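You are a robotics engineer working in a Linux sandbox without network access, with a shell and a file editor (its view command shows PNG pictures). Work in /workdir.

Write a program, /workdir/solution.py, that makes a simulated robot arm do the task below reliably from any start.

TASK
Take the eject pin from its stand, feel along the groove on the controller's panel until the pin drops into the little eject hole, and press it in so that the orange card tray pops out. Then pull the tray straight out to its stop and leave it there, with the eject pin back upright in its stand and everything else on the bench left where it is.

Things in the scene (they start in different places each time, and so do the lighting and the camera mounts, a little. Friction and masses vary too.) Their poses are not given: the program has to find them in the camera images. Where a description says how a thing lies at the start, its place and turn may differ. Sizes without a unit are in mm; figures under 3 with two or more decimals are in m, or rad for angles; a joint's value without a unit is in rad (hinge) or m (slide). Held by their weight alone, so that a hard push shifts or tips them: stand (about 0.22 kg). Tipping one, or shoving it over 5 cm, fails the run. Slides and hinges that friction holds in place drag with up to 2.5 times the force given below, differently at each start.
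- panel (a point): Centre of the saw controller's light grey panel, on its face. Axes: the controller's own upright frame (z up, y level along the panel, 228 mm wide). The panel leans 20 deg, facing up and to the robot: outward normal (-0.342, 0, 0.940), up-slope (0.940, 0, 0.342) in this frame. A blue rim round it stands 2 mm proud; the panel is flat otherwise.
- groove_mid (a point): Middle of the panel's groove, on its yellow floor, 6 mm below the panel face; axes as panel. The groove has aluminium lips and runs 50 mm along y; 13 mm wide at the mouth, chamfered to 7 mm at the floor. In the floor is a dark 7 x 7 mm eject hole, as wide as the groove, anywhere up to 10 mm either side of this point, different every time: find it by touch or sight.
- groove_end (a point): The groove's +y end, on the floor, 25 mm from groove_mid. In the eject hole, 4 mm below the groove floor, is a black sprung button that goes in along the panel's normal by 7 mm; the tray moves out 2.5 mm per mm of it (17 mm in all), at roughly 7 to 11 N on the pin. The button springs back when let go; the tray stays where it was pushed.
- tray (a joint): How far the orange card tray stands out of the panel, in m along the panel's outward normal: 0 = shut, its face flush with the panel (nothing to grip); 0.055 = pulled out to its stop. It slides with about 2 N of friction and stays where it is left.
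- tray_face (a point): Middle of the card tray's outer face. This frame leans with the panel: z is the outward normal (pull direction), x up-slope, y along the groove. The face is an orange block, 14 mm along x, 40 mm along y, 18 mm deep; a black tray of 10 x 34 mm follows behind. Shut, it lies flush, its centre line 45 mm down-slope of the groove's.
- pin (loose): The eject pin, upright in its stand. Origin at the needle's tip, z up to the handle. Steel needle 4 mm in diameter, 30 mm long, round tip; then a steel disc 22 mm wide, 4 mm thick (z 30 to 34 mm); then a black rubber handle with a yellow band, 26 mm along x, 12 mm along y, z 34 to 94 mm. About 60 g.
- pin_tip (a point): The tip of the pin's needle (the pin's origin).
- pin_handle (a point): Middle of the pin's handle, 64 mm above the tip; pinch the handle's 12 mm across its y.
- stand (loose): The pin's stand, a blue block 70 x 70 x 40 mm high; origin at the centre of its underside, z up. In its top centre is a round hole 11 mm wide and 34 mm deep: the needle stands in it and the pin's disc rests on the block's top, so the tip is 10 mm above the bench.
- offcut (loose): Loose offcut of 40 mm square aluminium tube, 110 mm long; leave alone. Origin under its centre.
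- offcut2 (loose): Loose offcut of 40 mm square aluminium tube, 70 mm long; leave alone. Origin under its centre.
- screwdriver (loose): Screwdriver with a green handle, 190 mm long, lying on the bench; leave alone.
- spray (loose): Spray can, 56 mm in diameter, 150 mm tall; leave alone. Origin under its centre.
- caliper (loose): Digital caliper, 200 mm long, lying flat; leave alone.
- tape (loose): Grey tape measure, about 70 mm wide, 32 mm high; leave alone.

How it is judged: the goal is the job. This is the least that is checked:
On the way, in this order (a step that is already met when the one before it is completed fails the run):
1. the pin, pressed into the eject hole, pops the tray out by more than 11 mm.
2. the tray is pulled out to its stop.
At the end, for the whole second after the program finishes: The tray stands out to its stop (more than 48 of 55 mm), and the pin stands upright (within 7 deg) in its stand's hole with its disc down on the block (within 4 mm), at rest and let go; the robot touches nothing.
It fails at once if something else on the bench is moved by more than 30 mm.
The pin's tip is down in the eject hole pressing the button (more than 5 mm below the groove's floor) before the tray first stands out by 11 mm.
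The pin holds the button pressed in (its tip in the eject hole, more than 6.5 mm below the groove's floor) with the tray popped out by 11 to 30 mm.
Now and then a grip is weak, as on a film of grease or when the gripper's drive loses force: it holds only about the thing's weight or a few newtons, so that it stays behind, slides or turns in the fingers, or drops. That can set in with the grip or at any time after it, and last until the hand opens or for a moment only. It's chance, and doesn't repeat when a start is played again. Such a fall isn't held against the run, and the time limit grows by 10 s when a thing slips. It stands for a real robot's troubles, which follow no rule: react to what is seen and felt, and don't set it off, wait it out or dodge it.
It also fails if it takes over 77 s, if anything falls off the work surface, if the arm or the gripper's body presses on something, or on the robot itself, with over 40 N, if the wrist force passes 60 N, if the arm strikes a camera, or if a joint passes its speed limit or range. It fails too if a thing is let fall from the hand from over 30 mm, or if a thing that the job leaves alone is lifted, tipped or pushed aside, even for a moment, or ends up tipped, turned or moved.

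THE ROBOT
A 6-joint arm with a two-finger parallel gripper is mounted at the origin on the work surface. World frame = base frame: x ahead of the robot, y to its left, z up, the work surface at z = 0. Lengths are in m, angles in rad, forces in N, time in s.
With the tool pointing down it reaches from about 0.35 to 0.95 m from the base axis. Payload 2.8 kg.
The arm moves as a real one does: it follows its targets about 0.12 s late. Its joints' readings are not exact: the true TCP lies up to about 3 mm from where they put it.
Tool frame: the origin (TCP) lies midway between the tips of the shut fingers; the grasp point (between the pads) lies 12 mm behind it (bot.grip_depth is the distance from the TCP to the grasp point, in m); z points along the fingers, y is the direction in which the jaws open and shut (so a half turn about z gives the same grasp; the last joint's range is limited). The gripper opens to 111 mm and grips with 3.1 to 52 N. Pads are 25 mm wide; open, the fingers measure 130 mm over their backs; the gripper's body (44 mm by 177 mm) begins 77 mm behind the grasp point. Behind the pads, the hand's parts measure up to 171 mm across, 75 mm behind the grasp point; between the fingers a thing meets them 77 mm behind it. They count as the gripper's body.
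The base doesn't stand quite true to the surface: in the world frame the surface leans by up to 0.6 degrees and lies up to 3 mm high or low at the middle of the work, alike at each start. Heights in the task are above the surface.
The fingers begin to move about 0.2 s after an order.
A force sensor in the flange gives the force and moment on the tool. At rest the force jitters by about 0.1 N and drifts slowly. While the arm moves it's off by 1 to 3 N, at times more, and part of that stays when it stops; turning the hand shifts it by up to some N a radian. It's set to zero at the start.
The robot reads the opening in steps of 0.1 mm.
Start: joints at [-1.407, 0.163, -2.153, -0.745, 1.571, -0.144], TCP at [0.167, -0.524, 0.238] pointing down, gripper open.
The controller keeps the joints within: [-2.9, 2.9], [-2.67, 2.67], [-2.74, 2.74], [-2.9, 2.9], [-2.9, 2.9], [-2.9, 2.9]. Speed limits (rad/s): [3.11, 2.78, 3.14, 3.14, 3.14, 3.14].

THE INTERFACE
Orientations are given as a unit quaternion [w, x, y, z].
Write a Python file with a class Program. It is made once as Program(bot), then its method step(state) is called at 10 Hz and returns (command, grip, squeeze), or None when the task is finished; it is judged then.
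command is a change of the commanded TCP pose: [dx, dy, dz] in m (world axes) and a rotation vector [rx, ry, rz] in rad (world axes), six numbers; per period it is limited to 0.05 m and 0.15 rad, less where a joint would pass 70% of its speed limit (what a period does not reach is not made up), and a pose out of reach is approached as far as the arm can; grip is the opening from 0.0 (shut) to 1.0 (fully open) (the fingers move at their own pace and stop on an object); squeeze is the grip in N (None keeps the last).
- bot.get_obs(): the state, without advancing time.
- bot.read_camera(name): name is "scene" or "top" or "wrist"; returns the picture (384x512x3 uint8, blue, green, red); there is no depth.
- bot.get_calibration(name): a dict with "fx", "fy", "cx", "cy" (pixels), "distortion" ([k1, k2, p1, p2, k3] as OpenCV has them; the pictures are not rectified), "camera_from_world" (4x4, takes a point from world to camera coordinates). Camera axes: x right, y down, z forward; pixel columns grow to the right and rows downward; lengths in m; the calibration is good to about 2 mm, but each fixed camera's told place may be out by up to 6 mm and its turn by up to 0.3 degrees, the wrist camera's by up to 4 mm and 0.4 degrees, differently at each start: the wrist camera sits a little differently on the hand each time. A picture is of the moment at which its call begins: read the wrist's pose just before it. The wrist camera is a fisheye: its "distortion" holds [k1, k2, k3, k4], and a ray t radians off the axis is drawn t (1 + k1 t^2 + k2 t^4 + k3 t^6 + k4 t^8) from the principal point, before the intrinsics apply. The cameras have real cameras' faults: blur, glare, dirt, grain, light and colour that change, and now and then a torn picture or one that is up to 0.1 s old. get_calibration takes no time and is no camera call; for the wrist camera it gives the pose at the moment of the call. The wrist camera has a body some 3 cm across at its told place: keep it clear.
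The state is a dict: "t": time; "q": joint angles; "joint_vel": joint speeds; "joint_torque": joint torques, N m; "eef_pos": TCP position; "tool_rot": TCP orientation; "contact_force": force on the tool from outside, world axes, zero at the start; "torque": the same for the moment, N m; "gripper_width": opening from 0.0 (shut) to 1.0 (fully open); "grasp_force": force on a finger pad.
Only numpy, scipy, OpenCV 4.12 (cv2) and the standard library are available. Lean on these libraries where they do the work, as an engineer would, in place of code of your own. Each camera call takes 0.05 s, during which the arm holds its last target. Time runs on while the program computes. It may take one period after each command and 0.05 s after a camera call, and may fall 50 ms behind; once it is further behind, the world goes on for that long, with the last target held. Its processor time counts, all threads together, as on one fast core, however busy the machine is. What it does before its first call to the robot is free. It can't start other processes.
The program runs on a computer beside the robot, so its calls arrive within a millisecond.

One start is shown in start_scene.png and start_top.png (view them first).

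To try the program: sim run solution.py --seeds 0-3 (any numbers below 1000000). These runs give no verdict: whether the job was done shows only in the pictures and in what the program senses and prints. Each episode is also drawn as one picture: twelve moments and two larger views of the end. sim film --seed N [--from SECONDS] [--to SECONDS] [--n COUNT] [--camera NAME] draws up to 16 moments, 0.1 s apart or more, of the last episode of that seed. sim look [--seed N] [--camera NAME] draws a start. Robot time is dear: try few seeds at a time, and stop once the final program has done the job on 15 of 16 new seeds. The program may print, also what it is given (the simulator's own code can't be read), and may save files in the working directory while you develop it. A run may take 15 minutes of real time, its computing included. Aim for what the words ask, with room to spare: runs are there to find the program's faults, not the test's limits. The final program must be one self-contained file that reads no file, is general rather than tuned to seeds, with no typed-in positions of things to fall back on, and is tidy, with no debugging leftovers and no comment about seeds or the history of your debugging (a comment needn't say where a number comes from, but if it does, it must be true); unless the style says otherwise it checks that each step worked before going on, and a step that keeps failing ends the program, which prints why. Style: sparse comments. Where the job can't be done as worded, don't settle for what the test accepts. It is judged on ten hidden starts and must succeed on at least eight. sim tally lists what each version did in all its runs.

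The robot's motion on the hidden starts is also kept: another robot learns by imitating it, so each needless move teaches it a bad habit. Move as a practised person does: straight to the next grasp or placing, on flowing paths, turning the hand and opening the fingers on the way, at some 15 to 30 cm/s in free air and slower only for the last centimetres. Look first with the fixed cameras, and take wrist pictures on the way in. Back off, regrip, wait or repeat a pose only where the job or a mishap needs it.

View /workdir/start_scene.png

View /workdir/start_top.png

```bash
cd /workdir; ls -la; sim --help; sim run --help; sim look --help; sim film --help; nproc; python3 -c "import matplotlib; print('mpl')"
```

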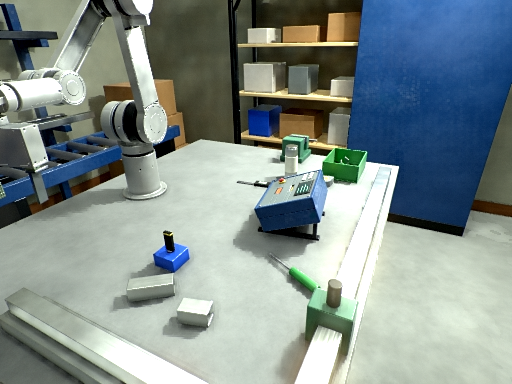

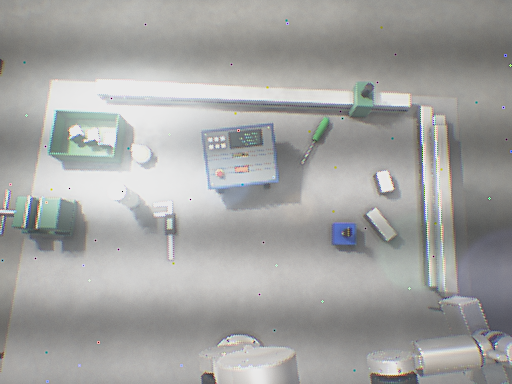

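```text
total 556
drwxr-xr-x  3 agent agent   4096 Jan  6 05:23 .
drwxr-xr-x 23 root  root    4096 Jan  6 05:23 ..
drwxr-xr-x  2 agent agent   4096 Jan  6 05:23 pics
-rw-r--r--  1 agent agent 281378 Jan  1  1970 start_scene.png
-rw-r--r--  1 agent agent 273491 Jan  1  1970 start_top.png
usage: sim [-h] {run,look,film,tally} ...

positional arguments:
  {run,look,film,tally}

options:
  -h, --help            show this help message and exit
usage: sim run [-h] [--seeds SEEDS] [--film] program

positional arguments:
  program

options:
  -h, --help     show this help message and exit
  --seeds SEEDS
  --film
usage: sim look [-h] [--seed SEED] [--camera CAMERA]

options:
  -h, --help       show this help message and exit
  --seed SEED
  --camera CAMERA
usage: sim film [-h] [--seed SEED] [--from START] [--to STOP] [--n N]
                [--camera CAMERA]

options:
  -h, --help       show this help message and exit
  --seed SEED
  --from START
  --to STOP
  --n N
  --camera CAMERA
4
Traceback (most recent call last):
  File "<string>", line 1, in <module>
    import matplotlib; print('mpl')
    ^^^^^^^^^^^^^^^^^
ModuleNotFoundError: No module named 'matplotlib'
```

```bash
cd /workdir; mkdir -p d; cat > probe0.py <<'E'
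import numpy as np, cv2, pickle, time, os
class Program:
    def __init__(s,bot):
        s.bot=bot
        o=bot.get_obs(); d={'obs':o}
        for n in ['scene','top','wrist']:
            d[n]=[bot.read_camera(n) for i in range(3)]; d[n+'_c']=bot.get_calibration(n)
        k=len([f for f in os.listdir('/workdir/d') if f.startswith('s0_')])
        pickle.dump(d,open(f'/workdir/d/s0_{k}.pkl','wb'))
        if k==0:
            print(o,bot.grip_depth,[x for x in dir(bot)])
        for n in ['scene','top','wrist']:
            if k<2: print(n,d[n+'_c'])
    def step(s,st): return None
E
sim run probe0.py --seeds 0-7; ls d pics
```

```text
seed 0: ran (1.75 s)
  peaks (forces smoothed over 0.04 s; joint_speed as a share of its limit): {'wrist_N': 0.02, 'joint_speed': 0.0}
seed 1: ran (1.75 s)
  peaks (forces smoothed over 0.04 s; joint_speed as a share of its limit): {'wrist_N': 0.02, 'joint_speed': 0.0}
seed 2: ran (1.75 s)
  peaks (forces smoothed over 0.04 s; joint_speed as a share of its limit): {'wrist_N': 0.02, 'joint_speed': 0.0}
  printed:
    scene {'fx': 313.048, 'fy': 312.59200000000004, 'cx': 253.23600000000002, 'cy': 189.60399999999998, 'distortion': array([-0.05383,  0.0624 ,  0.00013,  0.00065, -0.02057]), 'camera_from_world': array([[ 0.89295017,  0.44975122, -0.01907464, -0.47251321],
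           [ 0.2004925 , -0.43528797, -0.87768282, -0.04714811],
           [-0.40304188,  0.7799027 , -0.47886221,  1.33696468],
           [ 0.        ,  0.        ,  0.        ,  1.        ]])}
    top {'fx': 366.37333333333333, 'fy': 366.37333333333333, 'cx': 255.5, 'cy': 191.5, 'distortion': array([0., 0., 0., 0., 0.]), 'camera_from_world': array([[-1.00362583e-01, -9.94950916e-01,  1.64557370e-04,
             1.87014433e-02],
           [-9.69698969e-01,  9.77783427e-02, -2.23882348e-01,
             5.62235496e-01],
           [ 2.22735858e-01, -2.26289819e-02, -9.74616164e-01,
             1.14394604e+00],
           [ 0.00000000e+00,  0.00000000e+00,  0.00000000e+00,
             1.00000000e+00]])}
    wrist {'fx': 212.11599999999999, 'fy': 212.38000000000002, 'cx': 252.66799999999998, 'cy': 190.9, 'distortion': array([-1.84e-02, -1.22e-03, -1.33e-03,  4.00e-05]), 'camera_from_world': array([[-9.53220493e-01, -3.02275255e-01, -6.01101431e-04,
             1.54482608e-02],
           [-2.91316878e-01,  9.18129178e-01,  2.68650869e-01,
             4.94414044e-01],
           [-8.06546213e-02,  2.56258625e-01, -9.63237431e-01,
             5.54070974e-01],
           [ 0.00000000e+00,  0.00000000e+00,  0.00000000e+00,
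             1.00000000e+00]])}
seed 3: ran (1.75 s)
  peaks (forces smoothed over 0.04 s; joint_speed as a share of its limit): {'wrist_N': 0.02, 'joint_speed': 0.0}
  printed:
    {'t': 0.0, 'q': array([-1.40739273,  0.16308416, -2.15382987, -0.74449165,  1.57081605,
           -0.14440039]), 'joint_vel': array([-0.00070374,  0.00132391, -0.00071295,  0.00168093, -0.00036928,
           -0.00070625]), 'joint_torque': array([-9.36066614e-02, -2.28362363e+01,  1.65715902e+01, -4.36300414e+00,
           -3.86868482e-04, -1.25054265e-03]), 'eef_pos': array([ 0.16655727, -0.52369926,  0.23783407]), 'tool_rot': array([-5.76451434e-04,  8.07144873e-01, -5.90352854e-01, -5.73427565e-04]), 'contact_force': array([0., 0., 0.]), 'torque': array([-0.00468345,  0.00073356,  0.00357031]), 'grasp_force': 0.0, 'gripper_width': 1.0005767844268205} 0.0115 ['PlanningError', '__class__', '__delattr__', '__dict__', '__dir__', '__doc__', '__eq__', '__format__', '__ge__', '__getattribute__', '__getstate__', '__gt__', '__hash__', '__init__', '__init_subclass__', '__le__', '__lt__', '__module__', '__ne__', '__new__', '__reduce__', '__reduce_ex__', '__repr__', '__setattr__', '__sizeof__', '__str__', '__subclasshook__', '__weakref__', 'get_calibration', 'get_obs', 'grip_depth', 'read_camera']
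    scene {'fx': 313.048, 'fy': 312.59200000000004, 'cx': 253.23600000000002, 'cy': 189.60399999999998, 'distortion': array([-0.05383,  0.0624 ,  0.00013,  0.00065, -0.02057]), 'camera_from_world': array([[ 8.91108058e-01,  4.53790501e-01, -7.81112680e-04,
            -4.70375409e-01],
           [ 2.16635467e-01, -4.26918135e-01, -8.77957846e-01,
            -6.08623668e-02],
           [-3.98742402e-01,  7.82186095e-01, -4.78737308e-01,
             1.34702458e+00],
           [ 0.00000000e+00,  0.00000000e+00,  0.00000000e+00,
             1.00000000e+00]])}
    top {'fx': 366.37333333333333, 'fy': 366.37333333333333, 'cx': 255.5, 'cy': 191.5, 'distortion': array([0., 0., 0., 0., 0.]), 'camera_from_world': array([[ 0.02303312, -0.99970382, -0.00785802, -0.02454795],
           [-0.98092085, -0.02108126, -0.19326113,  0.53887706],
           [ 0.19303823,  0.01215951, -0.98111589,  1.15964655],
           [ 0.        ,  0.        ,  0.        ,  1.        ]])}
    wrist {'fx': 212.11599999999999, 'fy': 212.38000000000002, 'cx': 252.66799999999998, 'cy': 190.9, 'distortion': array([-1.84e-02, -1.22e-03, -1.33e-03,  4.00e-05]), 'camera_from_world': array([[-9.53220493e-01, -3.02275255e-01, -6.01101431e-04,
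             1.54498545e-02],
           [-2.91316878e-01,  9.18129178e-01,  2.68650869e-01,
             4.94416982e-01],
           [-8.06546213e-02,  2.56258625e-01, -9.63237431e-01,
             5.54066950e-01],
           [ 0.00000000e+00,  0.00000000e+00,  0.00000000e+00,
             1.00000000e+00]])}
seed 4: ran (1.75 s)
  peaks (forces smoothed over 0.04 s; joint_speed as a share of its limit): {'wrist_N': 0.02, 'joint_speed': 0.0}
seed 5: ran (1.75 s)
  peaks (forces smoothed over 0.04 s; joint_speed as a share of its limit): {'wrist_N': 0.02, 'joint_speed': 0.0}
seed 6: ran (1.75 s)
  peaks (forces smoothed over 0.04 s; joint_speed as a share of its limit): {'wrist_N': 0.02, 'joint_speed': 0.0}
seed 7: ran (1.75 s)
  peaks (forces smoothed over 0.04 s; joint_speed as a share of its limit): {'wrist_N': 0.02, 'joint_speed': 0.0}
8 run
d:
s0_0.pkl
s0_1.pkl
s0_2.pkl
s0_3.pkl
s0_4.pkl
s0_5.pkl
s0_6.pkl
s0_7.pkl

pics:
```

```bash
cd /workdir; cat > v.py <<'E'
import pickle,cv2,numpy as np
D=[pickle.load(open(f'd/s0_{k}.pkl','rb')) for k in range(8)]
for n in ['top','scene']:
    ims=[d[n][0] for d in D]
    cv2.imwrite(f'm_{n}.png',np.vstack([np.hstack(ims[0:3]),np.hstack(ims[3:6]),np.hstack(ims[6:8]+[D[0]['wrist'][0]])]))
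from scipy.spatial.transform import Rotation as R
for d in D:
    o=d['obs'];T=np.eye(4);T[:3,:3]=R.from_quat(np.roll(o['tool_rot'],-1)).as_matrix();T[:3,3]=o['eef_pos']
    print(np.round(np.linalg.inv(d['wrist_c']['camera_from_world']@T),4)[:3].tolist())
    print(np.linalg.inv(d['top_c']['camera_from_world'])[:3,3],np.linalg.inv(d['scene_c']['camera_from_world'])[:3,3])
E
python3 v.py
```

View /workdir/m_top.png

View /workdir/m_scene.png

```text
[[-0.0007, -0.9637, -0.2671, 0.0753], [1.0, -0.0006, -0.0005, -0.0147], [0.0003, -0.2671, 0.9637, -0.1632]]
[ 0.30530504 -0.0272812   1.24169875] [ 0.96945608 -0.86615525  0.59106891]
[[-0.0007, -0.9637, -0.2671, 0.0753], [1.0, -0.0006, -0.0006, -0.0147], [0.0004, -0.2671, 0.9637, -0.1632]]
[ 0.2922783  -0.0104811   1.24077983] [ 0.97023636 -0.85071198  0.58982776]
[[-0.0007, -0.9637, -0.2671, 0.0753], [1.0, -0.0006, -0.0005, -0.0147], [0.0004, -0.2671, 0.9637, -0.1632]]
[ 0.28086635 -0.02742561  1.23539892] [ 0.95380043 -0.87823378  0.56557452]
[[-0.0007, -0.9637, -0.2671, 0.0753], [1.0, -0.0006, -0.0005, -0.0147], [0.0004, -0.2671, 0.9637, -0.1632]]
[ 0.29844104 -0.03795566  1.21437545] [ 0.95088172 -0.85689757  0.60398295]
[[-0.0007, -0.9637, -0.2671, 0.0753], [1.0, -0.0006, -0.0005, -0.0147], [0.0004, -0.2671, 0.9637, -0.1632]]
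[ 0.29084872 -0.01556452  1.22651711] [ 0.95725949 -0.86907388  0.58985275]
[[-0.0007, -0.9637, -0.2671, 0.0753], [1.0, -0.0006, -0.0005, -0.0147], [0.0004, -0.2671, 0.9637, -0.1632]]
[ 0.2819114  -0.04053534  1.23876474] [ 0.96702852 -0.84107169  0.59075201]
[[-0.0007, -0.9637, -0.2671, 0.0753], [1.0, -0.0006, -0.0005, -0.0147], [0.0004, -0.2671, 0.9637, -0.1632]]
[ 0.31800742 -0.04156722  1.22896213] [ 0.95256856 -0.86268106  0.59651784]
[[-0.0007, -0.9637, -0.2671, 0.0753], [1.0, -0.0006, -0.0005, -0.0147], [0.0004, -0.2671, 0.9637, -0.1632]]
[ 0.27771485 -0.03682038  1.21938578] [ 0.94525818 -0.87399987  0.56489404]
```

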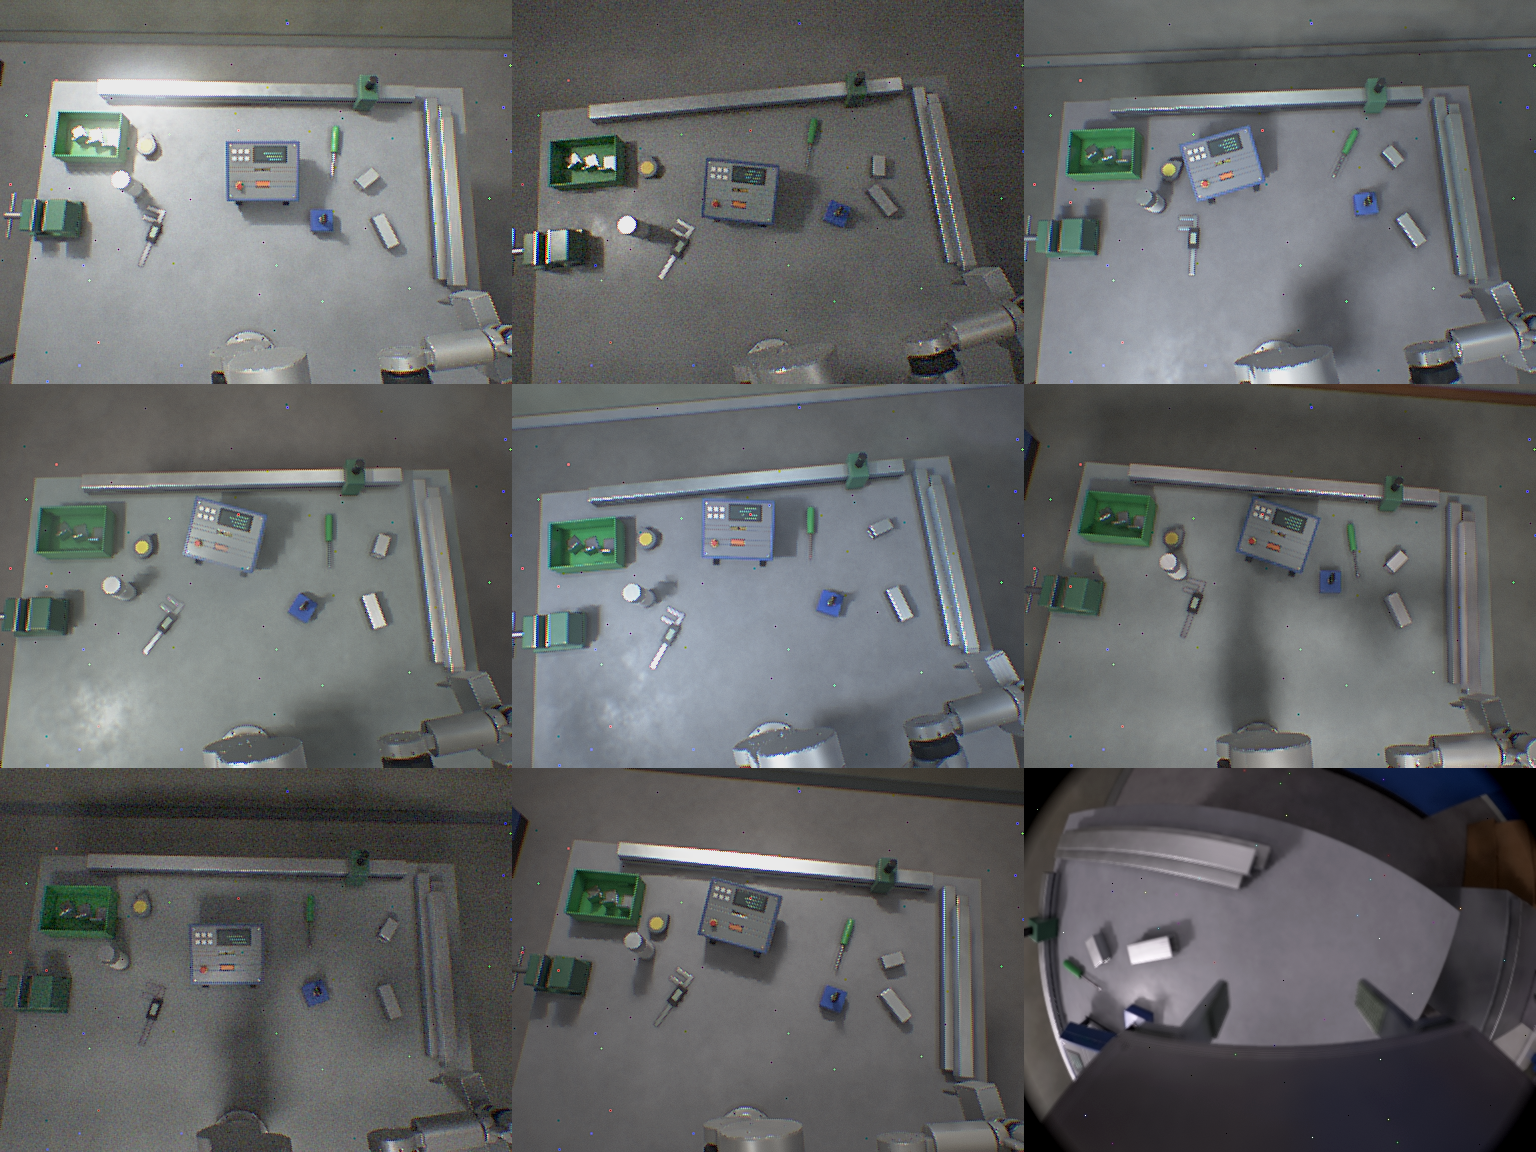

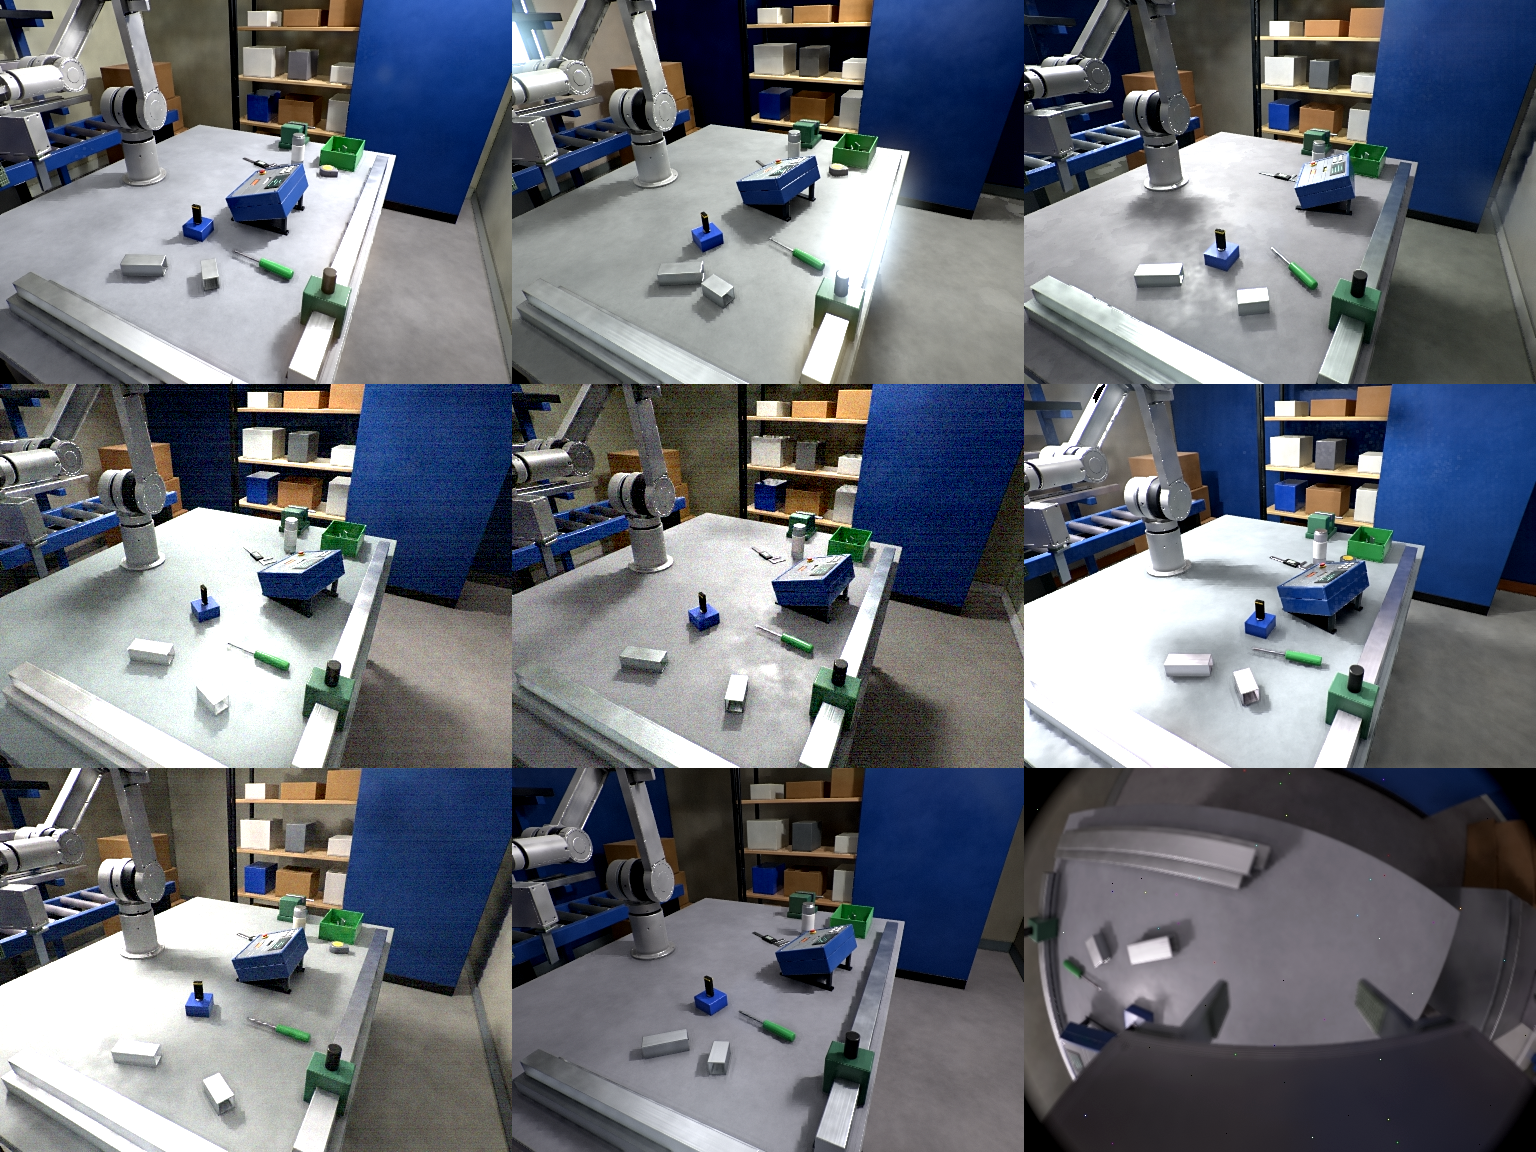

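```bash
cd /workdir; cat > v.py <<'E'
import pickle,cv2,numpy as np
D=[pickle.load(open(f'd/s0_{k}.pkl','rb')) for k in range(8)]
st=[(322,221),(326,214),(342,203),(303,223),(318,218),(306,197),(315,224),(321,231)]
pn=[(263,172),(229,192),(200,163),(224,152),(226,146),(254,150),(226,186),(230,148)]
ss=[(198,225),(195,232),(198,250),(205,222),(192,228),(236,236),(199,232),(199,228)]
def cr(im,c,r,s): return cv2.resize(im[c[1]-r:c[1]+r,c[0]-r:c[0]+r],(s,s),interpolation=cv2.INTER_CUBIC)
A=[cr(d['top'][0],c,50,400) for d,c in zip(D,pn)]
B=[cr(d['top'][0],c,25,200) for d,c in zip(D,st)]
C=[cr(d['scene'][0],c,30,200) for d,c in zip(D,ss)]
cv2.imwrite('m.png',np.vstack([np.hstack(A[:4]),np.hstack(A[4:]),np.hstack(B),np.hstack(C)]))
E
python3 v.py
```

View /workdir/m.png

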